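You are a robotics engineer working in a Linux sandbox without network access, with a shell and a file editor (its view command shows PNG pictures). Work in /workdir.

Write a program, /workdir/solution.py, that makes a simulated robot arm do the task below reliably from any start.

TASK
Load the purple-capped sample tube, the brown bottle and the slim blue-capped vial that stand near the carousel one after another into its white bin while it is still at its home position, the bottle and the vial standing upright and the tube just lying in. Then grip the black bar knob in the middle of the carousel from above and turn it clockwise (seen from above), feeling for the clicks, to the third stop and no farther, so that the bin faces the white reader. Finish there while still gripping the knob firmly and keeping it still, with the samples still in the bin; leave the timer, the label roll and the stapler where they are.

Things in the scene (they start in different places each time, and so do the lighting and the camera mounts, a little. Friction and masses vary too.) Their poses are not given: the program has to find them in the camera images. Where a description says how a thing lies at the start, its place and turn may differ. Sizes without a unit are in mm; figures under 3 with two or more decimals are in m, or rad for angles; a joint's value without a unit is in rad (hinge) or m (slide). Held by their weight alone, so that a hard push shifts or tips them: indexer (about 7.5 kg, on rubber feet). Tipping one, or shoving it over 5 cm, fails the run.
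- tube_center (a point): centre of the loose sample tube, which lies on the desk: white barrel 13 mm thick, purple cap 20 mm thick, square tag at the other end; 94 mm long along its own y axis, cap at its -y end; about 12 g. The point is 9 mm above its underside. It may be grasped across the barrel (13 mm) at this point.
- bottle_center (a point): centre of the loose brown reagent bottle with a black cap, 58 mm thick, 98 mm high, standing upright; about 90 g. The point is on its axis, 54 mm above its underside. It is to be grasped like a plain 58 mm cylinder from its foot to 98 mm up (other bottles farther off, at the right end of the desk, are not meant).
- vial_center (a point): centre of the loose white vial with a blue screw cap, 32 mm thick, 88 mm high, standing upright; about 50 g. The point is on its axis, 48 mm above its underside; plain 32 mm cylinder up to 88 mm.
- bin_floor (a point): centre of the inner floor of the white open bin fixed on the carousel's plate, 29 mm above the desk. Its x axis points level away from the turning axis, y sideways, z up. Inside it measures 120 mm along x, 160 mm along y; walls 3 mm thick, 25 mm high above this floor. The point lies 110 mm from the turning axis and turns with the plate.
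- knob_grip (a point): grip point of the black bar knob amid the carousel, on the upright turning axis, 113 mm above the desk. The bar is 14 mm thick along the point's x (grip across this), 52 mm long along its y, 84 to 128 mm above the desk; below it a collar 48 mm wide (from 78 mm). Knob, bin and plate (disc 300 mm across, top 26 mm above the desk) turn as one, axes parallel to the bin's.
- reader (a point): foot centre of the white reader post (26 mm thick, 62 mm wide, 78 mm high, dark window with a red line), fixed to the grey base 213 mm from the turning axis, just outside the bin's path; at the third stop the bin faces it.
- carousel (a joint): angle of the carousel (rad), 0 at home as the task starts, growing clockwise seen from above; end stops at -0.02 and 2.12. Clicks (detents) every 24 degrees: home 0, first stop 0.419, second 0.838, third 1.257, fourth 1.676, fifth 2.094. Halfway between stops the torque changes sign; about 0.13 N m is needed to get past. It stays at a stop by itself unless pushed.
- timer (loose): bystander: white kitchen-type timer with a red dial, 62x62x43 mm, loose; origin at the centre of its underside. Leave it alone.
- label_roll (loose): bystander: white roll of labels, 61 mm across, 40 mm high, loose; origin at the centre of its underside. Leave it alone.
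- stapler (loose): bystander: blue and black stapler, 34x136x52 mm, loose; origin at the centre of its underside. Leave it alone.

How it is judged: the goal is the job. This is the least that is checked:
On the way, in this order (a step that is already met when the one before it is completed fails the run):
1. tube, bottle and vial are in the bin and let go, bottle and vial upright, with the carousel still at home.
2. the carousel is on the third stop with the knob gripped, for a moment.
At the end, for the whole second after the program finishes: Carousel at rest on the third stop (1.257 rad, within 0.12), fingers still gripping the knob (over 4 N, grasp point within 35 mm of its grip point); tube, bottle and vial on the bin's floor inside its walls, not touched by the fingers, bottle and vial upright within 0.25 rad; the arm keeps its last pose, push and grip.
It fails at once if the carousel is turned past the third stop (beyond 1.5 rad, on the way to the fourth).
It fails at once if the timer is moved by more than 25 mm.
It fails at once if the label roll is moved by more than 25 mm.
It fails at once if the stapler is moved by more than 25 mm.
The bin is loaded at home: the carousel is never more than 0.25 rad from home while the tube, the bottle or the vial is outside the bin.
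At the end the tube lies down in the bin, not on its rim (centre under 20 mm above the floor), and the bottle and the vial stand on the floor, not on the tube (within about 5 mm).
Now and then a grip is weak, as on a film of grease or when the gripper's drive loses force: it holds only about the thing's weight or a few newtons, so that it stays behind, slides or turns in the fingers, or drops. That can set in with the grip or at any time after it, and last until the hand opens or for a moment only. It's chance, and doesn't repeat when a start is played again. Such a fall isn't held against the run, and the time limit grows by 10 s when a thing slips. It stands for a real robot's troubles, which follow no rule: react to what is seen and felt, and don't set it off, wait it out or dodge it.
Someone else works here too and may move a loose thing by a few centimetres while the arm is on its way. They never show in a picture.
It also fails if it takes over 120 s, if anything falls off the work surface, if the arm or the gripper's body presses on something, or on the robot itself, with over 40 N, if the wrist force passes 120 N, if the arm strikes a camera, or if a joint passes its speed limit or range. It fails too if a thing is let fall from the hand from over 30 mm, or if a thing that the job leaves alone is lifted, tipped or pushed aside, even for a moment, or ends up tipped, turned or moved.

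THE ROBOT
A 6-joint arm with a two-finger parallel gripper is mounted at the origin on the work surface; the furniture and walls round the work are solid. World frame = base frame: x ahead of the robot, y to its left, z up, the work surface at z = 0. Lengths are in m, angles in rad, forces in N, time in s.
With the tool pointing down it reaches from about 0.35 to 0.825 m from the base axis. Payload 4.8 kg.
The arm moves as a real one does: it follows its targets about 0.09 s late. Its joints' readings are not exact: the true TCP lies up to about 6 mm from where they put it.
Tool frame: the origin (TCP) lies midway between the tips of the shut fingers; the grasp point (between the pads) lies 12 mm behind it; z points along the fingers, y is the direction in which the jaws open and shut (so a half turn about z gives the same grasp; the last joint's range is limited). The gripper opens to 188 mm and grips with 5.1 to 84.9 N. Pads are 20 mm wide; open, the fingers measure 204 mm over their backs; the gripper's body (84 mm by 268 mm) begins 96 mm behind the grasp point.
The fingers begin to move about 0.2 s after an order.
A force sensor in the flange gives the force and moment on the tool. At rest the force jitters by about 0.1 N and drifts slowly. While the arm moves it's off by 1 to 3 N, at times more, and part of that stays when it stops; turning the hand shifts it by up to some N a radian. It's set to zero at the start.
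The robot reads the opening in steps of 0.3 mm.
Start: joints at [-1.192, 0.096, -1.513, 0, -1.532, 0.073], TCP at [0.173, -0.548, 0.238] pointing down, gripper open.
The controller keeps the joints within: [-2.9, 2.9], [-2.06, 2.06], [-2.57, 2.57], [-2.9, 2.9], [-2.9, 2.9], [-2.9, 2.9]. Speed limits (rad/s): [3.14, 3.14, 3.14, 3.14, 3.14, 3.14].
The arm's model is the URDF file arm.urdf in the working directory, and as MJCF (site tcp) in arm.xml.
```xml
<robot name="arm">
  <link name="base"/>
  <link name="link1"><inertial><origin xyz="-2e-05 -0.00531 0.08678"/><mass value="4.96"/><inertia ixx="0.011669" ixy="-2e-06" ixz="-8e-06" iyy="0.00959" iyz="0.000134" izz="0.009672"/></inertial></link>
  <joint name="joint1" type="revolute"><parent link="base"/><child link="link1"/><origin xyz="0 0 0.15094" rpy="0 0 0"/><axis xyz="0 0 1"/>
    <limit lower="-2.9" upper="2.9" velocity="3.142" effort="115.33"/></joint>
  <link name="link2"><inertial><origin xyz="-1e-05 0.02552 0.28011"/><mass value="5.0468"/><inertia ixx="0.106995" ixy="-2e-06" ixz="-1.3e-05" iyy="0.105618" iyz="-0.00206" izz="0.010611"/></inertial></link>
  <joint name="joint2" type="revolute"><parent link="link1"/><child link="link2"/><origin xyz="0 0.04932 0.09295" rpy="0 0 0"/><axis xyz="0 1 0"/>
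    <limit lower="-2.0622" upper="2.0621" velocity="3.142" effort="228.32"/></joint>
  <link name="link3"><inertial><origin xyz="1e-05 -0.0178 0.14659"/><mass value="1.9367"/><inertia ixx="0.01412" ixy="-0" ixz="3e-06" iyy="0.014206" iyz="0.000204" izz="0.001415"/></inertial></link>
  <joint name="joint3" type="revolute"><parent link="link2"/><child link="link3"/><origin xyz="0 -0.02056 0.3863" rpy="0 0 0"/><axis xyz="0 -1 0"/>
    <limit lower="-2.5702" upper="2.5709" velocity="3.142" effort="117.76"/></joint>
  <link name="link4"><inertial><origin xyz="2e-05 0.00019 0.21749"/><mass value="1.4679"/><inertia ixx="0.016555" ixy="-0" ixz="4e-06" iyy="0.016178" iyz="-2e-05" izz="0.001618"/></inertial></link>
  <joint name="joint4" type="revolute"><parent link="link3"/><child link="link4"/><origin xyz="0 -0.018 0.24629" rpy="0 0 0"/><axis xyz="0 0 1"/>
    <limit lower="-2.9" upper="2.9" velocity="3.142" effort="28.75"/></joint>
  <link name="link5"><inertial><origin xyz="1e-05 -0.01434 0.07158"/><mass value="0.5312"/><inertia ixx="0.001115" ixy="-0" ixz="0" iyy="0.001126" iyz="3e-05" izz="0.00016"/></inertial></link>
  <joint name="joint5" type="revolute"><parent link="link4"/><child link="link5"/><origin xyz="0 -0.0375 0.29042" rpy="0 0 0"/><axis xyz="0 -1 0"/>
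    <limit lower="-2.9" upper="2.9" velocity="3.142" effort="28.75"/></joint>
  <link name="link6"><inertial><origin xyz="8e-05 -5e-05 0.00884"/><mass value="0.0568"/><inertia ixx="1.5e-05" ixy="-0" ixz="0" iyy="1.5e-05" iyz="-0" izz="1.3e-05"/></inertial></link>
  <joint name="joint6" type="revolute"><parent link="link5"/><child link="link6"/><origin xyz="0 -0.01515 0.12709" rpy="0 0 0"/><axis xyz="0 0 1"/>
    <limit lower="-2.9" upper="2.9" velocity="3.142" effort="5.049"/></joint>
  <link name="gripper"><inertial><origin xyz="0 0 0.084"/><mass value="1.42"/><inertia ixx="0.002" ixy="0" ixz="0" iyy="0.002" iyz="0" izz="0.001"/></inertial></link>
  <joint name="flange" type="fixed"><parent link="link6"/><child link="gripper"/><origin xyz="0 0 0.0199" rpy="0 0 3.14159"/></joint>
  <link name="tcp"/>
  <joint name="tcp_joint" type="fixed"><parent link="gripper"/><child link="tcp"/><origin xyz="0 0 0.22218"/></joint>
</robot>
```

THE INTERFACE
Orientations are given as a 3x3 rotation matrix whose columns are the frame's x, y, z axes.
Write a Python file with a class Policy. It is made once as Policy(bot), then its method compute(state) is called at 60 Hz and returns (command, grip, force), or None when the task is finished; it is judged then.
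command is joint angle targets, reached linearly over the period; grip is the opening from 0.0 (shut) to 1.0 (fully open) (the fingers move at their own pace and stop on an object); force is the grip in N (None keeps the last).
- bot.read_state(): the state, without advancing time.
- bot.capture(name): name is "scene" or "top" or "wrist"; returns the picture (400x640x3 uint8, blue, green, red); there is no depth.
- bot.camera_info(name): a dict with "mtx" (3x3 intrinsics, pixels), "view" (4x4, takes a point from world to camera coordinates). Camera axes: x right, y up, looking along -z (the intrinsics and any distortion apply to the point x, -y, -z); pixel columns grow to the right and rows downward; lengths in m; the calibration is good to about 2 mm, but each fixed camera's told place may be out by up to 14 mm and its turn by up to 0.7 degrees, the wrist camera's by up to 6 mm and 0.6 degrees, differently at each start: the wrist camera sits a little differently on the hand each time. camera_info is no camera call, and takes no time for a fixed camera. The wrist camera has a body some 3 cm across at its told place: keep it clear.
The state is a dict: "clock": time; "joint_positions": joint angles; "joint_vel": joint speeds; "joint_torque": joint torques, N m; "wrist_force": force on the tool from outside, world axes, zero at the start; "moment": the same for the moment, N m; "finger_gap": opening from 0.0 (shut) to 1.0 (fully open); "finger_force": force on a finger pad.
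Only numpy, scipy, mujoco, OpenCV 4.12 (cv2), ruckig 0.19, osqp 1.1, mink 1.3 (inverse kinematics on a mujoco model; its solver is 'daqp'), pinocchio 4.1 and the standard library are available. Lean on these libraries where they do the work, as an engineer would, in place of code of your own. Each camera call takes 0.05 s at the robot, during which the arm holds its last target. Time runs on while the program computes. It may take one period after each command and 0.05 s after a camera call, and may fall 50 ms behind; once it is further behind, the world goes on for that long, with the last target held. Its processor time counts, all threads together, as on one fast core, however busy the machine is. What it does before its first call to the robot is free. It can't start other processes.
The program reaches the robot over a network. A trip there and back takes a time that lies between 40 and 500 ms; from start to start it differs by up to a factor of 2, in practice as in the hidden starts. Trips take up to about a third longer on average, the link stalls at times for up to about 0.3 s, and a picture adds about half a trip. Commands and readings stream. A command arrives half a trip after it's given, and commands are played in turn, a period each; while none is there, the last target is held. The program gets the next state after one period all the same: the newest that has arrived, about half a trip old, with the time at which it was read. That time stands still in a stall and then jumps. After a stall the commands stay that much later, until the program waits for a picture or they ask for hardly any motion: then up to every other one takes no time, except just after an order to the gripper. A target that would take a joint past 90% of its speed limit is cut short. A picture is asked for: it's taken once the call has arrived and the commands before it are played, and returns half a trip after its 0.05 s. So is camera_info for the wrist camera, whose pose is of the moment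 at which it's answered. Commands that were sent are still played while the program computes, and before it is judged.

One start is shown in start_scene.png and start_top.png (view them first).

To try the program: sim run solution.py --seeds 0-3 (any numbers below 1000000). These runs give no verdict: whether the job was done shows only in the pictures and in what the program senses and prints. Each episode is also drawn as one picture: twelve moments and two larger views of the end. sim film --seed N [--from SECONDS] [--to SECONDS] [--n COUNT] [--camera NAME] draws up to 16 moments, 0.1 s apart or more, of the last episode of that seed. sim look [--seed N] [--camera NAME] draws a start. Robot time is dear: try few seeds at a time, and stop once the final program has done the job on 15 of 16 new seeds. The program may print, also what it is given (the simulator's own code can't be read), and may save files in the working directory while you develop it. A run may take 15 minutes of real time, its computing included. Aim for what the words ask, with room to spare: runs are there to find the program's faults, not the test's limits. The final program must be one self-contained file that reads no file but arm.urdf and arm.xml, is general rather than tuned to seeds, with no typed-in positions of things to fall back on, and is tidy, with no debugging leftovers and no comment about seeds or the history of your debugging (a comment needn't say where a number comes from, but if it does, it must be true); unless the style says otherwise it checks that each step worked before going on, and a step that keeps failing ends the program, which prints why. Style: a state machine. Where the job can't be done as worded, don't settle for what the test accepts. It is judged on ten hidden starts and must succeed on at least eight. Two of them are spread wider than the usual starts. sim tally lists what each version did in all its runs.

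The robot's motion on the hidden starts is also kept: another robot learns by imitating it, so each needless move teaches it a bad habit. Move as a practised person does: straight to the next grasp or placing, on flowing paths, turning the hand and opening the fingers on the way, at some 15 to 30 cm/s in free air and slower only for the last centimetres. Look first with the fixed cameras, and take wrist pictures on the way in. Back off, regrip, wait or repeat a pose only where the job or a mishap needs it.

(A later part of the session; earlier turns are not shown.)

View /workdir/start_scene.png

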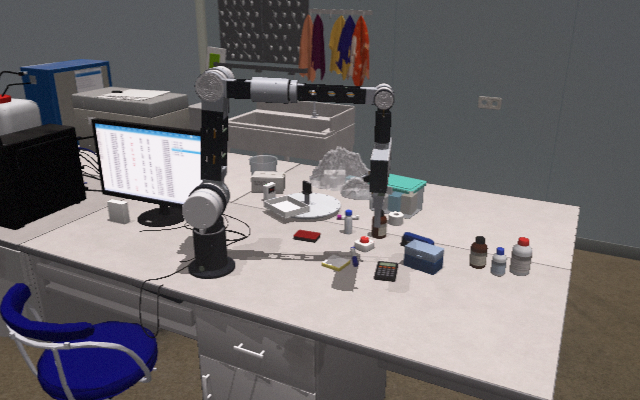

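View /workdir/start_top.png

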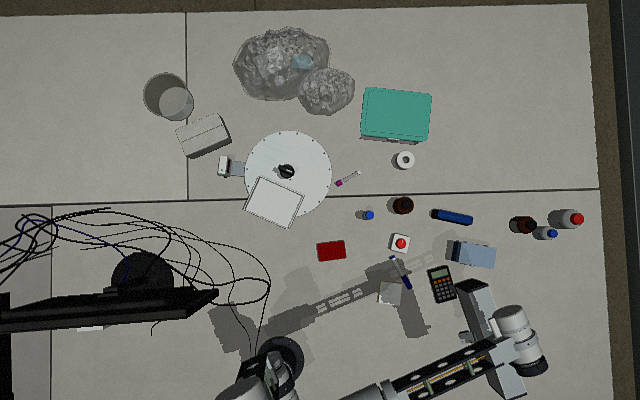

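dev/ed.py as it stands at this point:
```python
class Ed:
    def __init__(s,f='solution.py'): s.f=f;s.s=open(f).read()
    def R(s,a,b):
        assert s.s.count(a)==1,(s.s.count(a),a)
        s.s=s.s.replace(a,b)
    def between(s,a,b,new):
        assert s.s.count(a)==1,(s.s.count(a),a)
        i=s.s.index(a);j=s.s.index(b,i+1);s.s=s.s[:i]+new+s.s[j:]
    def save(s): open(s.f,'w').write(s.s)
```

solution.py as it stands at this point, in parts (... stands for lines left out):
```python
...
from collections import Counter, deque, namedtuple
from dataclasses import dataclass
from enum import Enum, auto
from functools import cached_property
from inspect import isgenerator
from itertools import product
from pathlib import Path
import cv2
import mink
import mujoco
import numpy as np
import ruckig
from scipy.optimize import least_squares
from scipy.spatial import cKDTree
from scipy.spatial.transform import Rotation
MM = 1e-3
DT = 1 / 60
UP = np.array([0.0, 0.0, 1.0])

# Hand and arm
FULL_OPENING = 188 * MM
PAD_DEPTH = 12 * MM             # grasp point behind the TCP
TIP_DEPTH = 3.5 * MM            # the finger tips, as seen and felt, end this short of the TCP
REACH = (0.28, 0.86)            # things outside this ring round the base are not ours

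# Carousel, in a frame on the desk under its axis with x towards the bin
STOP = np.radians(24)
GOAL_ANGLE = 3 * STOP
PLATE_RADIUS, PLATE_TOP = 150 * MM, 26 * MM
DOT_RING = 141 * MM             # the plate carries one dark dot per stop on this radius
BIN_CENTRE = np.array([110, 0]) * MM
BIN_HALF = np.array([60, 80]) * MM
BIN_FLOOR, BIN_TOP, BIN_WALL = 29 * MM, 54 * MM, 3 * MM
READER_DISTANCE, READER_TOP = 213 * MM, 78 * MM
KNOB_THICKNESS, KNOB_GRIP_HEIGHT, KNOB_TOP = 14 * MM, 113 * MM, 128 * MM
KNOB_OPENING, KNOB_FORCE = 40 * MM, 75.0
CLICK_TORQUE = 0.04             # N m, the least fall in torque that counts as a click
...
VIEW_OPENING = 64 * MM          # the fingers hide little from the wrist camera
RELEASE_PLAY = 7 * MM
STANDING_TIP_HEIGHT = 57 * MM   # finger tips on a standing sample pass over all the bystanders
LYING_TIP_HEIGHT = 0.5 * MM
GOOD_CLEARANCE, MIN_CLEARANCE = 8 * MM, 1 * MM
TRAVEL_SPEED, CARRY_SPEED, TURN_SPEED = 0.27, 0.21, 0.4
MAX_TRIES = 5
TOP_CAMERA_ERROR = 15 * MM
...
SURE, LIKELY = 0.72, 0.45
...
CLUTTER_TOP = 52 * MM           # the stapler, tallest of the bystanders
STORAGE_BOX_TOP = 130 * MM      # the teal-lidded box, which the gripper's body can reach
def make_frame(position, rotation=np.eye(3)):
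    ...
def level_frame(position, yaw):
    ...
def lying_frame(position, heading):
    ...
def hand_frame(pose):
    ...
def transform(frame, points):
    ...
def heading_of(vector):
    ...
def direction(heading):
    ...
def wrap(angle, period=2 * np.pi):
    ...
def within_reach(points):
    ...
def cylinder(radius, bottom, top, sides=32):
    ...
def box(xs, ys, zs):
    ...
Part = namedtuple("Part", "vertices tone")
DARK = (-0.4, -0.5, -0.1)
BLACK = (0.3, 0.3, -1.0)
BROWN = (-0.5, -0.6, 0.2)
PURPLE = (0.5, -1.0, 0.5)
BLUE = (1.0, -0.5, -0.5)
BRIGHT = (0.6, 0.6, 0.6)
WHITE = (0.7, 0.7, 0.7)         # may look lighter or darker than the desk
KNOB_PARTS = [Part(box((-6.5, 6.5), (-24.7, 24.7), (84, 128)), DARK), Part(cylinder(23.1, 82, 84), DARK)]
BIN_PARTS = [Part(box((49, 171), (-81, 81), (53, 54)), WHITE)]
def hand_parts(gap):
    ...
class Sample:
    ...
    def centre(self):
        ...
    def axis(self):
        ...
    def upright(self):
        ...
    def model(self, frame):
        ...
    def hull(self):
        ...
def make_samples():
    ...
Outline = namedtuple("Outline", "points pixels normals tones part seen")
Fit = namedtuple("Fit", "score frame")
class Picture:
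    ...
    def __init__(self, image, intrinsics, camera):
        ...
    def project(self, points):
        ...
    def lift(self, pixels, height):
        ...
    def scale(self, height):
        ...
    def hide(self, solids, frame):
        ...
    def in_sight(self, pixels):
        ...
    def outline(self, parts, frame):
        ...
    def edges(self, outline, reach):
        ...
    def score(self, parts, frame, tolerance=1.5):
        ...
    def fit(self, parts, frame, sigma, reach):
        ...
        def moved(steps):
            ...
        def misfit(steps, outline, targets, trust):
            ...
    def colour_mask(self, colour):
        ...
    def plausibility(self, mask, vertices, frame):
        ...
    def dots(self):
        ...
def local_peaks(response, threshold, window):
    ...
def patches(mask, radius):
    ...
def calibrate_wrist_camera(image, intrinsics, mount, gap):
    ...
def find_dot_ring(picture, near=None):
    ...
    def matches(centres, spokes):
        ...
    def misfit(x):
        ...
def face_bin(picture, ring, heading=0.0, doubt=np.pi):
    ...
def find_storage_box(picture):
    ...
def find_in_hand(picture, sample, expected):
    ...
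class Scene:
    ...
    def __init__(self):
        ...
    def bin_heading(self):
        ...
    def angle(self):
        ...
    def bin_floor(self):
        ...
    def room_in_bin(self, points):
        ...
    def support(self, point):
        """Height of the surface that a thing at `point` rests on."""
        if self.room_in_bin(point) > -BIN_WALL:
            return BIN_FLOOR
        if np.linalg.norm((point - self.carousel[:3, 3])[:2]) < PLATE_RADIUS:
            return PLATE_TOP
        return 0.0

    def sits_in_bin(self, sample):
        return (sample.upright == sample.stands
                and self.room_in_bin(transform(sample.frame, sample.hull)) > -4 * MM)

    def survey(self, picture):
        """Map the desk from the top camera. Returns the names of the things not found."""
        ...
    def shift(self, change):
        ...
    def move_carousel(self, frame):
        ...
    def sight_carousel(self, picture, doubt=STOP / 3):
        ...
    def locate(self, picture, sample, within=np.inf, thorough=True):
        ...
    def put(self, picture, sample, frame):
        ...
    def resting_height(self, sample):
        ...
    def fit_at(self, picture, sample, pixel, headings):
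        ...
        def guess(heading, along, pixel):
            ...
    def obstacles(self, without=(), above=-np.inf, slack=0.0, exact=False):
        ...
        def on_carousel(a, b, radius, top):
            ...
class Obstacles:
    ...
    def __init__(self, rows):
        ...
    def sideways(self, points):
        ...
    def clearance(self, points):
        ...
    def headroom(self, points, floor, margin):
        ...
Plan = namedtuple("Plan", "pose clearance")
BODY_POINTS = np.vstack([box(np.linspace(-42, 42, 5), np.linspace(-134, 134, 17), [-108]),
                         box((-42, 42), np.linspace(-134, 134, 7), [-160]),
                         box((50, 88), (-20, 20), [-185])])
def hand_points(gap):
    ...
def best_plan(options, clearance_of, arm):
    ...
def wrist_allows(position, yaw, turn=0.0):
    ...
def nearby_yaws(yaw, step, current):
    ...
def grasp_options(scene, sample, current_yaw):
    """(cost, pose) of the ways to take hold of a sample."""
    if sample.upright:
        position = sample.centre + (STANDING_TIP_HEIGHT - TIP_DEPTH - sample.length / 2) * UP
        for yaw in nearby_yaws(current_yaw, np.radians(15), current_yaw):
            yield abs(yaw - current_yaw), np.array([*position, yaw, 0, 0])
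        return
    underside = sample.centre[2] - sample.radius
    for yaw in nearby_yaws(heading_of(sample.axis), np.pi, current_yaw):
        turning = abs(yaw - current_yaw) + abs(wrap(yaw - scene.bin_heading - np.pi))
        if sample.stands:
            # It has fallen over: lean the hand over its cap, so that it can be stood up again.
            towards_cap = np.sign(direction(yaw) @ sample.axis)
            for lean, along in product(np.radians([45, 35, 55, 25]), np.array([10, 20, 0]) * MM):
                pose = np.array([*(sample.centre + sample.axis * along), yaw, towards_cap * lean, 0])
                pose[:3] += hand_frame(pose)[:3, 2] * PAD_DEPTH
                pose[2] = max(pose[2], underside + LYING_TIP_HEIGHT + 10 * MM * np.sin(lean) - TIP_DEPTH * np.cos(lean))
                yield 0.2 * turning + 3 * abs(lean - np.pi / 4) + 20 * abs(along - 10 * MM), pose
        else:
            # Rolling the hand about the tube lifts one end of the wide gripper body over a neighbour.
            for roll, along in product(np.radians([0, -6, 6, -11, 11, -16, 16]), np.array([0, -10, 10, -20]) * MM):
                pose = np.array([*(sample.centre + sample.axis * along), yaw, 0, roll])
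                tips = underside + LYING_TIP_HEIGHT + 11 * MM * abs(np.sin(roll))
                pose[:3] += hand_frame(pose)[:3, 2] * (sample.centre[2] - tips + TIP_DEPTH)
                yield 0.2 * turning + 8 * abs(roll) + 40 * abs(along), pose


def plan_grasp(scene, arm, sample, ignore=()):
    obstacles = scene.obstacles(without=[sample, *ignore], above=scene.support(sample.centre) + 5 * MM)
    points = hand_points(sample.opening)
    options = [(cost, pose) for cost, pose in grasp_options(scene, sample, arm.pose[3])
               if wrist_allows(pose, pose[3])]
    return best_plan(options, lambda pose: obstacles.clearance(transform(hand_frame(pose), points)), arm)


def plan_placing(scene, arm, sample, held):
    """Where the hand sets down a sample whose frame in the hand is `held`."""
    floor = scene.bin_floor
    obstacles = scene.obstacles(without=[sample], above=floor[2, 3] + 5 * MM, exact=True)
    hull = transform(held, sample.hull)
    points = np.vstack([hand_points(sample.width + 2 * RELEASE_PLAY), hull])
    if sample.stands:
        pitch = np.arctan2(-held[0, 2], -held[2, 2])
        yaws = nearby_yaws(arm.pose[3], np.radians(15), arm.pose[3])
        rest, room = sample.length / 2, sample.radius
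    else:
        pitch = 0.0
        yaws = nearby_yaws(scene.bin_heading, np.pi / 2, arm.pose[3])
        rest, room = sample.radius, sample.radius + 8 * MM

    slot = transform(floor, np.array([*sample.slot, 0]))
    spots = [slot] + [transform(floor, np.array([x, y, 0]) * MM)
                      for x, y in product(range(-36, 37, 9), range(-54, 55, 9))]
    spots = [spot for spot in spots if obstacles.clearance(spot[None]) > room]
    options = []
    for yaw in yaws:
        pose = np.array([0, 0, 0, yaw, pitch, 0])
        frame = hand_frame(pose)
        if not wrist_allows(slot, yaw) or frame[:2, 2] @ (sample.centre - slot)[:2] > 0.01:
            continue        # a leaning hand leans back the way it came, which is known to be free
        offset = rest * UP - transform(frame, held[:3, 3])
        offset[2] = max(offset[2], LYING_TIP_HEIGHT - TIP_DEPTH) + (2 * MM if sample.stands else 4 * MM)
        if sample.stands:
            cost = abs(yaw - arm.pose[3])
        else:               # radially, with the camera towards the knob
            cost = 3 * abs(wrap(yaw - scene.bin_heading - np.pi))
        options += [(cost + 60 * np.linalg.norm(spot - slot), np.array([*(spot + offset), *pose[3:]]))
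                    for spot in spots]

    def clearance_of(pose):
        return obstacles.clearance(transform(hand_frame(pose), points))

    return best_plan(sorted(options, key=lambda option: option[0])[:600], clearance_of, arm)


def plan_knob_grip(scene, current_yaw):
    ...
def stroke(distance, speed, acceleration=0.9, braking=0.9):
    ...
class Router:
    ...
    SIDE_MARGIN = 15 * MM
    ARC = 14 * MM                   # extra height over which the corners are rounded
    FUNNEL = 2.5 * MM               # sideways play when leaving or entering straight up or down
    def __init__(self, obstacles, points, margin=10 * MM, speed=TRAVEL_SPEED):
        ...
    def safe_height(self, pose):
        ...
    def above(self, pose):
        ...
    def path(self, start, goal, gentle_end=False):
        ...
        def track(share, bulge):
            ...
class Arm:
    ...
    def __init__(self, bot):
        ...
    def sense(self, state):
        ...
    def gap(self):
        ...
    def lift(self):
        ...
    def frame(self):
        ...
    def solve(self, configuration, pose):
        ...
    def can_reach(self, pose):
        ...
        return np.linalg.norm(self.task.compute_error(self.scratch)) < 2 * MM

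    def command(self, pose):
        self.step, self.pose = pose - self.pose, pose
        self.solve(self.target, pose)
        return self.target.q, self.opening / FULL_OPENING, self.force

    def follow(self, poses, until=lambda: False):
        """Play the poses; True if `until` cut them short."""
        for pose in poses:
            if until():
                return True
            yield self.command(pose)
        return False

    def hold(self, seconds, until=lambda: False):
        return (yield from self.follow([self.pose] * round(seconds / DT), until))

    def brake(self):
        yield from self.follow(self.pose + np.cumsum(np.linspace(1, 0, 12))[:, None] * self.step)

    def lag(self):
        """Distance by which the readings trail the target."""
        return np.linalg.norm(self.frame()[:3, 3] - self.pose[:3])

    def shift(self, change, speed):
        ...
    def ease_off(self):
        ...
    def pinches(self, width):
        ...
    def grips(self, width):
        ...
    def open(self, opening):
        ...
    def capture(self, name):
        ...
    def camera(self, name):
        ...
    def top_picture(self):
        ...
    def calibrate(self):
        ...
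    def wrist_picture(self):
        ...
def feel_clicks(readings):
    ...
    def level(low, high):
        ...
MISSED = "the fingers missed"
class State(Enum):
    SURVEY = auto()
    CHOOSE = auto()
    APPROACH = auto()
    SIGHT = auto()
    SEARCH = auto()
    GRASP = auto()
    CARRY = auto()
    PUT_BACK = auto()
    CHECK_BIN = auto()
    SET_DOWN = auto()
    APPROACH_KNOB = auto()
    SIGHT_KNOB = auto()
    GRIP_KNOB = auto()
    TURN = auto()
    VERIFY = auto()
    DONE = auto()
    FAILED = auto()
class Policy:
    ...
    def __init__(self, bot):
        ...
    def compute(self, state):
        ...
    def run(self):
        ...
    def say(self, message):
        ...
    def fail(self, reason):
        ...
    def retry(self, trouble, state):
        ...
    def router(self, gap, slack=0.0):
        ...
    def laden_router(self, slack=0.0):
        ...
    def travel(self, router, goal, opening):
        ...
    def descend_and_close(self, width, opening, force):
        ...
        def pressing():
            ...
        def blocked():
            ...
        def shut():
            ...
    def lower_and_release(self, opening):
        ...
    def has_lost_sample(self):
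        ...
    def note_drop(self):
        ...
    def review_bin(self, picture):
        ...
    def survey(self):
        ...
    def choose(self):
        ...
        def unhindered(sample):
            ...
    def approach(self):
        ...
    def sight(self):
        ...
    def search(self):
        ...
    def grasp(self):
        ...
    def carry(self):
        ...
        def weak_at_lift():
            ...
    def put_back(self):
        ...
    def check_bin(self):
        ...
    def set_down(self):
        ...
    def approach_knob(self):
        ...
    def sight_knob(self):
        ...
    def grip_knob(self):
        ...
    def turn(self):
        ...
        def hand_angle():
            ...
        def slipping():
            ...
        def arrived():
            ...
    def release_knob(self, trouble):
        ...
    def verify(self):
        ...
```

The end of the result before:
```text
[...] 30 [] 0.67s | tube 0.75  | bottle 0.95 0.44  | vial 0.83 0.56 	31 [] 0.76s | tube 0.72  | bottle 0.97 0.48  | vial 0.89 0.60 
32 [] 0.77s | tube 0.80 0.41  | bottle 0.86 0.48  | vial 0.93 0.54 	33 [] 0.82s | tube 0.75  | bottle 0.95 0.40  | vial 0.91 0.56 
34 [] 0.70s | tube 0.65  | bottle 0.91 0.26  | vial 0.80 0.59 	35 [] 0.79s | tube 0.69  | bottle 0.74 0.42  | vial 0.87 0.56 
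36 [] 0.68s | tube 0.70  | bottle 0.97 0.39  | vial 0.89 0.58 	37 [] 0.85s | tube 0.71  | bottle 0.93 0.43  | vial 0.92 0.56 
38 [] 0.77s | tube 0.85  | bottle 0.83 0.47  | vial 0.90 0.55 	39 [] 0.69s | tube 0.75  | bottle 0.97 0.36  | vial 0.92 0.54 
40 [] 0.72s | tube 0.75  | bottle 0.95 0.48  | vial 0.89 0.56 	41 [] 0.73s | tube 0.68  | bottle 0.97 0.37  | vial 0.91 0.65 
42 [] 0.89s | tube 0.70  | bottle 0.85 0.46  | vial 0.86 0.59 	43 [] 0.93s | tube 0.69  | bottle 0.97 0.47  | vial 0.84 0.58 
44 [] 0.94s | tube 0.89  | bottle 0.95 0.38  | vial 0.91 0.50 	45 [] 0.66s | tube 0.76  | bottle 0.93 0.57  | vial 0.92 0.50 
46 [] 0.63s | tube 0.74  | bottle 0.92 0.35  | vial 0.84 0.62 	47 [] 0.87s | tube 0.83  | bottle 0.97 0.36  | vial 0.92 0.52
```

```bash
cd /workdir && cat > dev/fallen.py <<'E'
"""Dry run: how often can a fallen bottle or vial be planned back upright into the bin?"""
import sys,time,pickle,glob; sys.path.insert(0,'.')
from solution import *
np.set_printoptions(precision=2,suppress=True,linewidth=200); cv2.setNumThreads(1)
p=pickle.load(open(sorted(glob.glob('data/probe*'))[1],'rb'))
class Bot:
    def read_state(s): return p['st']
def go(arm,poses):
    q=np.array([arm.command(x)[0] for x in poses]);return np.abs(np.diff(q,axis=0)).max()*60,np.linalg.norm(arm.task.compute_error(arm.target))
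k=int(sys.argv[1]);where=sys.argv[2];res=Counter()
for i in range(24):
    rng=np.random.default_rng(i);P=Policy(Bot());sc,arm=P.scene,P.arm
    sc.survey(Picture(cv2.imread(f'data/top_{i}.png'),p['top_info']['mtx'],np.linalg.inv(p['top_info']['view'])*[1,-1,-1,1]));sc.registered=True
    for s in sc.samples[:k]:
        pos=transform(sc.bin_floor,np.array([*s.slot,s.length/2 if s.stands else s.radius]));s.frame=make_frame(pos) if s.stands else lying_frame(pos,sc.bin_heading);s.loaded=True
    s=P.sample=sc.samples[k];c0=s.centre.copy()
    for _ in range(3000):
        pos=c0+rng.uniform(0,1)*(sc.bin_floor[:3,3]-c0)+rng.normal(0,.05,3);pos[2]=sc.support(pos)+s.radius;s.frame=lying_frame(pos,rng.uniform(-np.pi,np.pi))
        inbin=sc.room_in_bin(pos)>0
        if inbin==(where=='bin') and sc.obstacles(without=[s],above=sc.support(pos)+.004).clearance(transform(s.frame,s.hull))>0: break
    view=np.array([*pos[:2],.16,heading_of(pos),0,0]);go(arm,P.router(.08).path(arm.pose,view)[0])
    t=time.time();g=plan_grasp(sc,arm,s);t=time.time()-t;o='%d %s h%4.0f '%(i,pos,np.degrees(wrap(heading_of(s.axis)-heading_of(pos))))
    if g.clearance<MIN_CLEARANCE: print(o,'no grasp %.0f'%(g.clearance*1e3));res['nograsp']+=1;continue
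    a=go(arm,P.router(s.opening).path(arm.pose,g.pose,True)[0]);P.held=np.linalg.inv(hand_frame(g.pose))@s.frame
    t2=time.time();pl=plan_placing(sc,arm,s,P.held);t2=time.time()-t2;o+='grasp %s cl %.0f %.1fs'%(g.pose[3:],g.clearance*1e3,t)
    if pl.clearance<MIN_CLEARANCE: print(o,'no placing %.0f'%(pl.clearance*1e3),'%.1fs'%t2);res['noplace']+=1;continue
    r=P.laden_router(.02);b=go(arm,r.path(arm.pose,r.above(pl.pose))[0]);go(arm,P.laden_router().path(arm.pose,pl.pose,True)[0])
    print(o,'place',pl.pose[3:],'cl %.0f %.1fs'%(pl.clearance*1e3,t2),'q %.1f %.1f'%(a[0],b[0]),arm.target.q);res['ok']+=1
print(res)
E
(python dev/fallen.py 1 desk > data/f1.txt & python dev/fallen.py 2 desk > data/f2.txt & python dev/fallen.py 1 bin > data/f3.txt & python dev/fallen.py 2 bin > data/f4.txt & wait); cat data/f[1-4].txt
```

```text
0 [ 0.41 -0.27  0.03] h   5 grasp [-0.49  0.79  0.  ] cl 16 0.0s place [ 0.82 -0.79  0.  ] cl 13 0.1s q 0.9 1.6 [-0.13 -0.36 -2.39  0.9  -0.83 -1.49]
1 [ 0.52 -0.26  0.03] h-144 grasp [ 0.17 -0.79  0.  ] cl 80 0.0s place [-1.66  0.79  0.  ] cl 10 0.0s q 2.9 3.2 [-0.33  0.41 -1.59  0.77 -1.43  1.11]
2 [ 0.48 -0.37  0.03] h  74 grasp [0.63 0.44 0.  ] cl 10 0.0s place [ 0.89 -1.13  0.  ] cl 12 0.0s q 1.4 0.8 [-0.56  0.02 -2.26  1.3  -1.21 -2.21]
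3 [ 0.54 -0.24  0.03] h-122 grasp [ 0.59 -0.61  0.  ] cl 15 0.0s place [-2.03  0.96  0.  ] cl 11 0.0s q 3.1 2.7 [-0.37  0.1  -2.08  1.09 -1.17  1.09]
4 [ 0.41 -0.21  0.03] h  43 grasp [0.28 0.79 0.  ] cl 16 0.0s place [ 1.06 -0.79  0.  ] cl 13 0.0s q 0.9 1.1 [-0.14 -0.24 -2.28  0.9  -1.   -1.67]
5 [ 0.4  -0.22  0.03] h-152 grasp [-0.01 -0.44  0.  ] cl 71 0.0s place [-2.1   1.13  0.  ] cl 13 0.0s q 1.9 2.2 [-0.58  0.2  -2.07  1.2  -1.33  0.91]
6 [ 0.68 -0.3   0.03] h  87  no grasp -3
7 [ 0.66 -0.21  0.06] h  19 grasp [0.03 0.44 0.  ] cl 11 0.0s place [ 1.08 -1.13  0.  ] cl 12 0.0s q 1.0 1.3 [-0.51  0.38 -1.86  1.21 -1.32 -2.2 ]
8 [ 0.44 -0.37  0.03] h 174 grasp [-0.82 -0.44  0.  ] cl 10 0.0s place [-1.86  1.13  0.  ] cl 9 0.0s q 1.4 1.2 [-0.45  0.23 -2.04  1.14 -1.41  0.88]
9 [ 0.67 -0.18  0.06] h-171 grasp [-0.1  -0.61  0.  ] cl 9 0.0s place [0.16 0.96 0.  ] cl 12 0.0s q 1.2 1.2 [ 0.07  1.25 -0.46 -0.1  -2.39 -0.12]
10 [ 0.51 -0.07  0.06] h 155 grasp [-0.59 -0.44  0.  ] cl 13 0.0s place [-2.16  1.13  0.  ] cl 13 0.0s q 1.7 1.0 [-0.53  0.1  -2.21  1.27 -1.25  0.9 ]
11 [ 0.43 -0.16  0.03] h  -5 grasp [-0.44  0.79  0.  ] cl 6 0.0s place [ 0.87 -0.79  0.  ] cl 16 0.1s q 0.9 1.7 [-0.25 -0.29 -2.33  0.92 -0.93 -1.63]
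12 [ 0.53 -0.27  0.03] h -27 grasp [-0.94  0.79  0.  ] cl 10 0.0s place [ 0.89 -0.79  0.  ] cl 13 0.0s q 1.0 2.0 [-0.01 -0.24 -2.27  0.9  -0.78 -1.46]
13 [ 0.43 -0.03  0.03] h-148 grasp [ 0.49 -0.44  0.  ] cl 19 0.0s place [2.06 1.13 0.  ] cl 13 0.0s q 2.2 1.0 [ 0.53  0.38 -2.05 -1.24 -1.28 -0.76]
14 [ 0.48 -0.2   0.03] h -50 grasp [-1.26  0.79  0.  ] cl 12 0.0s no placing -inf 0.7s
15 [ 0.54 -0.19  0.06] h  45  no grasp -3
16 [ 0.52 -0.46  0.03] h 112 grasp [-1.91 -0.79  0.  ] cl 25 0.0s place [-1.91  0.79  0.  ] cl 12 0.0s q 2.9 0.8 [-0.41  0.22 -1.82  0.83 -1.29  1.18]
17 [ 0.5  -0.14  0.03] h-158 grasp [ 0.1  -0.61  0.  ] cl 17 0.0s place [-2.    0.96  0.  ] cl 12 0.0s q 1.8 2.7 [-0.33  0.09 -2.06  1.08 -1.18  1.12]
18 [ 0.54 -0.23  0.03] h  73 grasp [0.86 0.79 0.  ] cl 16 0.0s place [ 0.86 -0.79  0.  ] cl 12 0.0s q 1.2 0.8 [ 0.04 -0.38 -2.38  0.86 -0.75 -1.36]
19 [ 0.48 -0.2   0.03] h 173 grasp [-0.52 -0.44  0.  ] cl 18 0.0s place [-2.09  1.13  0.  ] cl 12 0.0s q 1.3 1.0 [-0.53  0.28 -1.96  1.21 -1.31  0.94]
20 [ 0.55 -0.24  0.03] h  -9 grasp [-0.57  0.44  0.  ] cl 9 0.0s place [ 2.31 -1.13  0.  ] cl 9 0.4s q 1.0 1.7 [-0.04  0.6  -1.54  0.74 -1.88 -2.46]
21 [ 0.57 -0.01  0.06] h  48 grasp [0.82 0.44 0.  ] cl 5 0.0s place [ 1.08 -1.13  0.  ] cl 12 0.0s q 1.3 1.0 [-0.28 -0.06 -2.31  1.34 -1.15 -2.16]
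22 [ 0.42 -0.2   0.03] h  10 grasp [-0.26  0.79  0.  ] cl 26 0.0s place [ 0.79 -0.79  0.  ] cl 12 0.1s q 0.9 1.4 [-0.34 -0.18 -2.22  0.91 -0.94 -1.64]
23 [ 0.48 -0.18  0.03] h -51 grasp [-1.25  0.79  0.  ] cl 3 0.0s no placing -inf 0.7s
Counter({'ok': 20, 'nograsp': 2, 'noplace': 2})
0 [ 0.47 -0.04  0.04] h 118 grasp [-1.17 -0.61  0.  ] cl 5 0.0s place [-1.96  0.96  0.  ] cl 8 0.0s q 3.3 0.8 [-0.39 -0.22 -2.34  1.03 -1.27  1.1 ]
1 [ 0.64 -0.15  0.04] h -54 grasp [-1.18  0.61  0.  ] cl 11 0.0s no placing -inf 0.2s
2 [ 0.47 -0.1   0.04] h -16  no grasp -1
3 [ 0.3  -0.23  0.02] h-108 grasp [-2.55  0.79  0.  ] cl 241 0.0s place [-0.46 -0.79  0.  ] cl 8 0.1s q 1.2 1.2 [ 0.75 -0.24 -2.45 -1.   -0.9   1.85]
4 [ 0.5  -0.07  0.04] h  24  no grasp -2
5 [ 0.47 -0.3   0.02] h-148 grasp [-0.01 -0.79  0.  ] cl 73 0.0s place [-1.84  0.79  0.  ] cl 8 0.1s q 2.9 3.5 [-0.47  0.03 -2.04  0.79 -1.35  1.07]
6 [ 0.43 -0.33  0.02] h-125 grasp [ 0.3  -0.79  0.  ] cl 131 0.0s place [-1.53  0.79  0.  ] cl 8 0.0s q 3.0 2.5 [-0.49  0.32 -1.72  0.66 -1.57  0.88]
7 [ 0.56 -0.14  0.04] h  15  no grasp -5
8 [ 0.4  -0.23  0.02] h 163  no grasp -inf
9 [ 0.62 -0.22  0.04] h-166 grasp [-0.1  -0.61  0.  ] cl 33 0.0s place [-1.68  0.96  0.  ] cl 8 0.0s q 1.4 1.8 [-0.53  0.44 -1.66  0.84 -1.58  0.9 ]
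10 [ 0.55 -0.24  0.02] h-172 grasp [-0.27 -0.61  0.  ] cl 17 0.0s place [-1.84  0.96  0.  ] cl 8 0.0s q 1.4 1.6 [-0.51  0.04 -2.11  0.93 -1.42  0.96]
11 [ 0.57 -0.07  0.04] h-123 grasp [ 0.87 -0.79  0.  ] cl 17 0.0s place [-1.75  0.79  0.  ] cl 8 0.0s q 2.6 2.9 [-0.36 -0.05 -2.13  0.8  -1.34  1.09]
12 [ 0.64 -0.1   0.02] h -45 grasp [-0.94  0.79  0.  ] cl 9 0.0s no placing -inf 0.2s
13 [ 0.42 -0.06  0.02] h-145  no grasp -inf
14 [ 0.45 -0.17  0.02] h -52 grasp [-1.26  0.79  0.  ] cl 15 0.0s no placing -inf 0.3s
15 [ 0.49 -0.35  0.02] h-153 grasp [-0.15 -0.79  0.  ] cl 58 0.0s place [-1.72  0.79  0.  ] cl 8 0.0s q 2.8 3.4 [-0.45  0.08 -2.    0.75 -1.41  1.01]
16 [ 0.67 -0.32  0.02] h  96  no grasp -3
17 [ 0.58 -0.18  0.02] h-157 grasp [ 0.1  -0.61  0.  ] cl 22 0.0s place [-1.74  0.96  0.  ] cl 8 0.0s q 1.8 2.4 [-0.39  0.14 -2.03  0.95 -1.4   0.96]
18 [ 0.52 -0.07  0.02] h 177  no grasp -16
19 [ 0.63 -0.13  0.04] h -56 grasp [-1.19  0.79  0.  ] cl 15 0.0s no placing -inf 0.2s
20 [ 0.59 -0.24  0.02] h   4 grasp [-0.32  0.44  0.  ] cl 6 0.0s place [ 1.51 -1.13  0.  ] cl 8 0.1s q 1.0 1.5 [-0.37  0.11 -2.19  1.05 -1.5  -2.35]
21 [0.54 0.   0.04] h  47  no grasp -4
22 [ 0.45 -0.33  0.02] h  22 grasp [-0.26  0.79  0.  ] cl 34 0.0s place [ 0.79 -0.79  0.  ] cl 12 0.0s q 0.9 1.2 [-0.45 -0.33 -2.36  0.89 -1.03 -1.69]
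23 [ 0.59 -0.19  0.04] h -54 grasp [-1.25  0.61  0.  ] cl 9 0.0s no placing -inf 0.2s
Counter({'ok': 11, 'nograsp': 8, 'noplace': 5})
0 [0.49 0.14 0.06] h-130 grasp [ 1.15 -0.61  0.  ] cl 5 0.0s place [1.15 0.96 0.  ] cl 12 0.0s q 3.0 1.1 [ 0.62  0.71 -1.36 -0.46 -1.93 -0.5 ]
1 [0.55 0.05 0.06] h 155  no grasp -1
2 [0.47 0.05 0.06] h  62 grasp [1.19 0.79 0.  ] cl 5 0.0s place [ 1.19 -0.79  0.  ] cl 12 0.0s q 1.0 0.8 [-0.36  0.02 -2.02  0.85 -1.23 -1.9 ]
3 [0.53 0.07 0.06] h-146 grasp [ 0.72 -0.79  0.  ] cl 5 0.0s place [-0.06  0.79  0.  ] cl 12 0.0s q 2.7 2.0 [ 0.14  0.83 -1.01  0.16 -2.07  0.22]
4 [0.47 0.16 0.06] h 103  no grasp 0
5 [0.5  0.03 0.06] h  56  no grasp -0
6 [ 0.54 -0.03  0.06] h-147 grasp [ 0.53 -0.79  0.  ] cl 10 0.0s place [0.79 0.79 0.  ] cl 12 0.0s q 2.7 1.2 [ 0.25  0.71 -1.27 -0.39 -1.85 -0.51]
7 [0.61 0.02 0.06] h  56  no grasp -1
8 [0.46 0.1  0.06] h-172  no grasp -1
9 [ 0.6  -0.06  0.06] h -17 grasp [-0.39  0.44  0.  ] cl 3 0.0s place [ 1.44 -1.13  0.  ] cl 13 0.2s q 1.0 1.8 [-0.53  0.61 -1.49  0.99 -1.66 -2.22]
10 [0.45 0.07 0.06] h 109 grasp [-1.09 -0.79  0.  ] cl 10 0.0s place [-1.61  0.79  0.  ] cl 10 0.0s q 2.9 0.7 [-0.31  0.21 -1.81  0.76 -1.43  1.06]
11 [0.54 0.09 0.06] h -79  no grasp -1
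12 [0.48 0.18 0.06] h-142 grasp [ 1.02 -0.79  0.  ] cl 3 0.0s place [1.28 0.79 0.  ] cl 12 0.0s q 2.8 1.1 [ 0.65  0.65 -1.36 -0.44 -1.79 -0.57]
13 [ 0.6  -0.05  0.06] h -31  no grasp -1
14 [0.49 0.02 0.06] h -55 grasp [-0.91  0.79  0.  ] cl 5 0.0s place [-0.91 -0.79  0.  ] cl 13 0.0s q 0.8 0.9 [ 0.59  0.   -2.23 -0.93 -1.08  2.04]
15 [0.51 0.03 0.06] h 157 grasp [-0.35 -0.44  0.  ] cl 3 0.0s place [0.96 1.13 0.  ] cl 13 0.0s q 1.8 1.5 [ 0.43  0.86 -1.23 -0.55 -2.05 -0.52]
16 [0.62 0.01 0.06] h  39 grasp [0.69 0.44 0.  ] cl 8 0.0s place [-1.66 -1.13  0.  ] cl 12 0.0s q 1.1 2.2 [ 0.52  0.66 -1.57 -0.85 -1.72  2.43]
17 [0.52 0.08 0.06] h 114 grasp [-1.   -0.61  0.  ] cl 8 0.0s place [-1.78  0.96  0.  ] cl 10 0.0s q 3.0 0.8 [-0.32  0.22 -1.89  0.99 -1.35  1.06]
18 [0.45 0.18 0.06] h -85 grasp [-1.1   0.61  0.  ] cl 8 0.0s place [-1.1  -0.96  0.  ] cl 13 0.0s q 1.2 0.7 [ 0.93  0.36 -1.92 -0.83 -1.47  2.39]
19 [0.56 0.02 0.06] h 132 grasp [-0.8  -0.79  0.  ] cl 10 0.0s place [-1.85  0.79  0.  ] cl 9 0.0s q 2.7 1.0 [-0.36  0.25 -1.79  0.82 -1.3   1.18]
20 [0.46 0.17 0.06] h-134 grasp [ 1.16 -0.79  0.  ] cl 2 0.0s place [1.16 0.79 0.  ] cl 13 0.0s q 2.9 1.2 [ 0.68  0.58 -1.45 -0.34 -1.82 -0.44]
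21 [0.5  0.19 0.06] h 164  no grasp -0
22 [0.51 0.01 0.06] h  16 grasp [0.3  0.61 0.  ] cl 4 0.0s place [ 0.83 -0.96  0.  ] cl 12 0.0s q 1.0 1.3 [-0.47 -0.11 -2.24  1.13 -1.06 -1.92]
23 [ 0.56 -0.01  0.06] h 162  no grasp -1
Counter({'ok': 15, 'nograsp': 9})
0 [0.44 0.14 0.04] h-144  no grasp -0
1 [ 0.57 -0.01  0.04] h -24  no grasp -11
2 [0.47 0.05 0.04] h  62  no grasp -16
3 [0.51 0.04 0.04] h -30  no grasp -9
4 [0.44 0.12 0.04] h 133  no grasp -5
5 [ 0.5  -0.02  0.04] h -21  no grasp -12
6 [ 0.51 -0.07  0.04] h 167  no grasp -7
7 [ 0.59 -0.02  0.04] h 141  no grasp -11
8 [0.47 0.07 0.04] h -34  no grasp -19
9 [ 0.59 -0.06  0.04] h -17  no grasp -16
10 [0.46 0.04 0.04] h -34  no grasp -12
11 [0.52 0.03 0.04] h-176  no grasp -16
12 [0.52 0.12 0.04] h -53  no grasp -5
13 [ 0.54 -0.03  0.04] h 171  no grasp -1
14 [0.46 0.01 0.04] h -10  no grasp -13
15 [0.48 0.05 0.04] h-148 grasp [ 0.66 -0.61  0.  ] cl 5 0.0s place [1.44 0.96 0.  ] cl 8 0.0s q 2.1 0.7 [ 0.6   0.37 -1.87 -0.66 -1.65 -0.63]
16 [ 0.5  -0.    0.04] h 120 grasp [-1.05 -0.44  0.  ] cl 3 0.0s place [-2.1   1.13  0.  ] cl 12 0.0s q 2.6 0.8 [-0.69  0.22 -2.06  1.13 -1.41  0.86]
17 [ 0.51 -0.01  0.04] h 152  no grasp -5
18 [0.48 0.14 0.04] h -43  no grasp -12
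19 [ 0.54 -0.    0.04] h -55  no grasp -15
20 [0.45 0.12 0.04] h 144  no grasp -9
21 [0.49 0.11 0.04] h  99  no grasp -13
22 [0.5  0.01 0.04] h 138  no grasp -1
23 [0.56 0.03 0.04] h  36  no grasp -18
Counter({'nograsp': 22, 'ok': 2})
```

```bash
cd /workdir && python - <<'E'
import sys; sys.path.insert(0,'dev')
from ed import Ed
e=Ed()
e.between("    def follow(self, poses","    def hold(self",'''    def follow(self, poses, until=lambda: False):
        """Play the poses, more slowly where a joint would race; True if `until` cut them short."""
        poses = np.vstack([self.pose, *poses])
        tick, pace = 0.0, 1.0
        while tick < len(poses) - 1:
            if until():
                return True
            tick = min(tick + pace, len(poses) - 1)
            index, before = int(np.ceil(tick)), self.target.q
            yield self.command(poses[index] + (index - tick) * (poses[index - 1] - poses[index]))
            pace = min(1.0, pace * JOINT_SPEED * DT / (np.abs(self.target.q - before).max() + 1e-9))
        return False

''')
e.R("REACH = (0.28","HAND_LENGTH = 0.37              # from the wrist to the TCP\nJOINT_SPEED = 2.0               # rad/s\nREACH = (0.28")
e.R("""    def sits_in_bin(self""",'''    def allows_lean(self, pose):
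        """Whether a leaning hand keeps its wrist over the open desk, not among the furniture beyond the bin."""
        wrist = transform(hand_frame(pose), -HAND_LENGTH * UP)
        return not pose[4] or heading_of(wrist) < heading_of(self.bin_floor[:3, 3]) + 0.1

    def sits_in_bin(self''')
e.R("if wrist_allows(pose, pose[3])]","if wrist_allows(pose, pose[3]) and scene.allows_lean(pose)]")
e.between("        if not wrist_allows(slot, yaw) or frame","        offset = rest * UP","")
e.R("""        if sample.stands:
            cost = abs(yaw - arm.pose[3])
""","""        pose[:3] = slot + offset
        if not wrist_allows(slot, yaw) or not scene.allows_lean(pose) or (pitch and not arm.can_reach(pose)):
            continue
        if sample.stands:
            cost = abs(yaw - arm.pose[3])
""")
e.R("""        pitch = np.arctan2(-held[0, 2], -held[2, 2])
""","""        pitch = np.arctan2(-held[0, 2], -held[2, 2]) if not sample.upright else 0.0
""")
e.save()
E
(python dev/fallen.py 1 desk > data/f1.txt & python dev/fallen.py 2 desk > data/f2.txt & python dev/fallen.py 1 bin > data/f3.txt & python dev/fallen.py 2 bin > data/f4.txt & wait); cat data/f[1-2].txt; tail -qn1 data/f[34].txt
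```

```text
0 [ 0.41 -0.27  0.03] h   5 grasp [-0.49  0.79  0.  ] cl 16 0.0s place [ 2.13 -0.79  0.  ] cl 12 0.0s q 0.9 1.6 [-0.06  0.39 -1.64  0.61 -1.62 -2.33]
1 [ 0.52 -0.26  0.03] h-144 grasp [ 0.17 -0.79  0.  ] cl 80 0.0s place [0.17 0.79 0.  ] cl 11 0.0s q 2.9 1.7 [ 0.13  1.04 -0.72 -0.04 -2.17 -0.05]
2 [ 0.48 -0.37  0.03] h  74 grasp [0.63 0.44 0.  ] cl 10 0.0s place [ 0.89 -1.13  0.  ] cl 12 0.0s q 1.4 0.8 [-0.56  0.02 -2.26  1.3  -1.21 -2.21]
3 [ 0.54 -0.24  0.03] h-122 grasp [ 0.59 -0.61  0.  ] cl 15 0.0s place [0.33 0.96 0.  ] cl 12 0.0s q 3.1 1.2 [ 0.27  1.03 -0.85 -0.06 -2.22 -0.08]
4 [ 0.41 -0.21  0.03] h  43 grasp [0.28 0.79 0.  ] cl 16 0.0s place [ 1.06 -0.79  0.  ] cl 13 0.0s q 0.9 1.1 [-0.14 -0.24 -2.28  0.9  -1.   -1.67]
5 [ 0.4  -0.22  0.03] h-152 grasp [-0.01 -0.44  0.  ] cl 71 0.0s place [-2.1   1.13  0.  ] cl 13 0.0s q 1.9 2.2 [-0.58  0.2  -2.07  1.2  -1.33  0.91]
6 [ 0.68 -0.3   0.03] h  87  no grasp -3
7 [ 0.66 -0.21  0.06] h  19 grasp [0.03 0.44 0.  ] cl 11 0.0s place [ 1.08 -1.13  0.  ] cl 12 0.0s q 1.0 1.3 [-0.51  0.38 -1.86  1.21 -1.32 -2.2 ]
8 [ 0.44 -0.37  0.03] h 174 grasp [-0.82 -0.44  0.  ] cl 10 0.0s place [-1.86  1.13  0.  ] cl 9 0.0s q 1.4 1.2 [-0.45  0.23 -2.04  1.14 -1.41  0.88]
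9 [ 0.67 -0.18  0.06] h-171 grasp [-0.1  -0.61  0.  ] cl 9 0.0s place [-1.94  0.96  0.  ] cl 12 0.0s q 1.2 1.6 [-0.49  0.38 -1.72  0.98 -1.37  1.06]
10 [ 0.51 -0.07  0.06] h 155 grasp [-0.59 -0.44  0.  ] cl 13 0.0s place [-2.16  1.13  0.  ] cl 13 0.0s q 1.7 1.0 [-0.53  0.1  -2.21  1.27 -1.25  0.9 ]
11 [ 0.43 -0.16  0.03] h  -5 grasp [-0.44  0.79  0.  ] cl 6 0.0s place [ 2.18 -0.79  0.  ] cl 13 0.0s q 0.9 1.7 [-0.13  0.46 -1.56  0.56 -1.69 -2.4 ]
12 [ 0.53 -0.27  0.03] h -27 grasp [-0.94  0.79  0.  ] cl 10 0.0s place [ 0.89 -0.79  0.  ] cl 13 0.0s q 1.0 2.0 [-0.01 -0.24 -2.27  0.9  -0.78 -1.46]
13 [ 0.43 -0.03  0.03] h-148 grasp [ 0.49 -0.44  0.  ] cl 19 0.1s place [-2.13  1.13  0.  ] cl 13 0.1s q 2.2 2.2 [-0.58  0.37 -1.87  1.21 -1.31  0.94]
14 [ 0.48 -0.2   0.03] h -50 grasp [-1.26  0.79  0.  ] cl 12 0.0s no placing -inf 0.0s
15 [ 0.54 -0.19  0.06] h  45  no grasp -3
16 [ 0.52 -0.46  0.03] h 112 grasp [-1.91 -0.79  0.  ] cl 25 0.0s place [-1.91  0.79  0.  ] cl 12 0.0s q 2.9 0.8 [-0.41  0.22 -1.82  0.83 -1.29  1.18]
17 [ 0.5  -0.14  0.03] h-158 grasp [ 0.1  -0.61  0.  ] cl 17 0.0s place [0.1  0.96 0.  ] cl 12 0.0s q 1.8 1.2 [ 0.21  1.05 -0.78  0.12 -2.27  0.14]
18 [ 0.54 -0.23  0.03] h  73 grasp [0.86 0.79 0.  ] cl 16 0.0s place [ 0.86 -0.79  0.  ] cl 12 0.0s q 1.2 0.8 [ 0.04 -0.38 -2.38  0.86 -0.75 -1.36]
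19 [ 0.48 -0.2   0.03] h 173 grasp [-0.52 -0.44  0.  ] cl 18 0.0s place [-2.09  1.13  0.  ] cl 12 0.0s q 1.3 1.0 [-0.53  0.28 -1.96  1.21 -1.31  0.94]
20 [ 0.55 -0.24  0.03] h  -9 grasp [-0.57  0.44  0.  ] cl 9 0.0s place [ 2.31 -1.13  0.  ] cl 9 0.1s q 1.0 1.7 [-0.04  0.6  -1.54  0.74 -1.88 -2.46]
21 [ 0.57 -0.01  0.06] h  48 grasp [0.82 0.44 0.  ] cl 5 0.0s place [ 1.08 -1.13  0.  ] cl 12 0.0s q 1.3 1.0 [-0.28 -0.06 -2.31  1.34 -1.15 -2.16]
22 [ 0.42 -0.2   0.03] h  10 grasp [-0.26  0.79  0.  ] cl 26 0.0s place [ 0.79 -0.79  0.  ] cl 12 0.1s q 0.9 1.4 [-0.34 -0.18 -2.22  0.91 -0.94 -1.64]
23 [ 0.48 -0.18  0.03] h -51 grasp [-1.25  0.79  0.  ] cl 3 0.0s no placing -inf 0.0s
Counter({'ok': 20, 'nograsp': 2, 'noplace': 2})
0 [ 0.47 -0.04  0.04] h 118 grasp [-1.17 -0.44  0.  ] cl 1 0.0s place [-1.96  1.13  0.  ] cl 8 0.0s q 2.8 0.8 [-0.5  -0.04 -2.34  1.17 -1.36  0.86]
1 [ 0.64 -0.15  0.04] h -54 grasp [-1.18  0.61  0.  ] cl 11 0.0s no placing -inf 0.0s
2 [ 0.47 -0.1   0.04] h -16  no grasp -1
3 [ 0.3  -0.23  0.02] h-108 grasp [-2.55  0.79  0.  ] cl 241 0.0s no placing -inf 0.0s
4 [ 0.5  -0.07  0.04] h  24  no grasp -2
5 [ 0.47 -0.3   0.02] h-148 grasp [-0.01 -0.79  0.  ] cl 73 0.0s place [-1.84  0.79  0.  ] cl 8 0.1s q 2.9 3.5 [-0.47  0.03 -2.04  0.79 -1.35  1.07]
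6 [ 0.43 -0.33  0.02] h-125 grasp [ 0.3  -0.79  0.  ] cl 131 0.0s place [-1.53  0.79  0.  ] cl 8 0.1s q 3.0 2.5 [-0.49  0.32 -1.72  0.66 -1.57  0.88]
7 [ 0.56 -0.14  0.04] h  15  no grasp -5
8 [ 0.4  -0.23  0.02] h 163  no grasp -inf
9 [ 0.62 -0.22  0.04] h-166 grasp [-0.1  -0.61  0.  ] cl 33 0.0s place [-1.68  0.96  0.  ] cl 8 0.1s q 1.4 1.8 [-0.53  0.44 -1.66  0.84 -1.58  0.9 ]
10 [ 0.55 -0.24  0.02] h-172 grasp [-0.27 -0.61  0.  ] cl 17 0.0s place [-1.84  0.96  0.  ] cl 8 0.1s q 1.4 1.6 [-0.51  0.04 -2.11  0.93 -1.42  0.96]
11 [ 0.57 -0.07  0.04] h-123 grasp [ 0.87 -0.79  0.  ] cl 17 0.0s place [-1.75  0.79  0.  ] cl 8 0.1s q 2.6 2.9 [-0.36 -0.05 -2.13  0.8  -1.34  1.09]
12 [ 0.64 -0.1   0.02] h -45 grasp [-0.94  0.79  0.  ] cl 9 0.0s no placing -inf 0.0s
13 [ 0.42 -0.06  0.02] h-145  no grasp -inf
14 [ 0.45 -0.17  0.02] h -52 grasp [-1.26  0.79  0.  ] cl 15 0.0s no placing -inf 0.0s
15 [ 0.49 -0.35  0.02] h-153 grasp [-0.15 -0.79  0.  ] cl 58 0.0s place [-1.72  0.79  0.  ] cl 8 0.0s q 2.8 3.4 [-0.45  0.08 -2.    0.75 -1.41  1.01]
16 [ 0.67 -0.32  0.02] h  96  no grasp -3
17 [ 0.58 -0.18  0.02] h-157 grasp [ 0.1  -0.61  0.  ] cl 22 0.0s place [-1.74  0.96  0.  ] cl 8 0.1s q 1.8 2.4 [-0.39  0.14 -2.03  0.95 -1.4   0.96]
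18 [ 0.52 -0.07  0.02] h 177  no grasp -16
19 [ 0.63 -0.13  0.04] h -56 grasp [-1.19  0.79  0.  ] cl 15 0.0s no placing -inf 0.0s
20 [ 0.59 -0.24  0.02] h   4 grasp [-0.32  0.44  0.  ] cl 6 0.0s place [ 1.51 -1.13  0.  ] cl 8 0.0s q 1.0 1.5 [-0.37  0.11 -2.19  1.05 -1.5  -2.35]
21 [0.54 0.   0.04] h  47  no grasp -4
22 [ 0.45 -0.33  0.02] h  22 grasp [-0.26  0.79  0.  ] cl 34 0.0s place [ 0.79 -0.79  0.  ] cl 12 0.1s q 0.9 1.2 [-0.45 -0.33 -2.36  0.89 -1.03 -1.69]
23 [ 0.59 -0.19  0.04] h -54 grasp [-1.25  0.61  0.  ] cl 9 0.0s no placing -inf 0.0s
Counter({'ok': 10, 'nograsp': 8, 'noplace': 6})
Counter({'nograsp': 15, 'ok': 7, 'noplace': 2})
Counter({'nograsp': 23, 'ok': 1})
```

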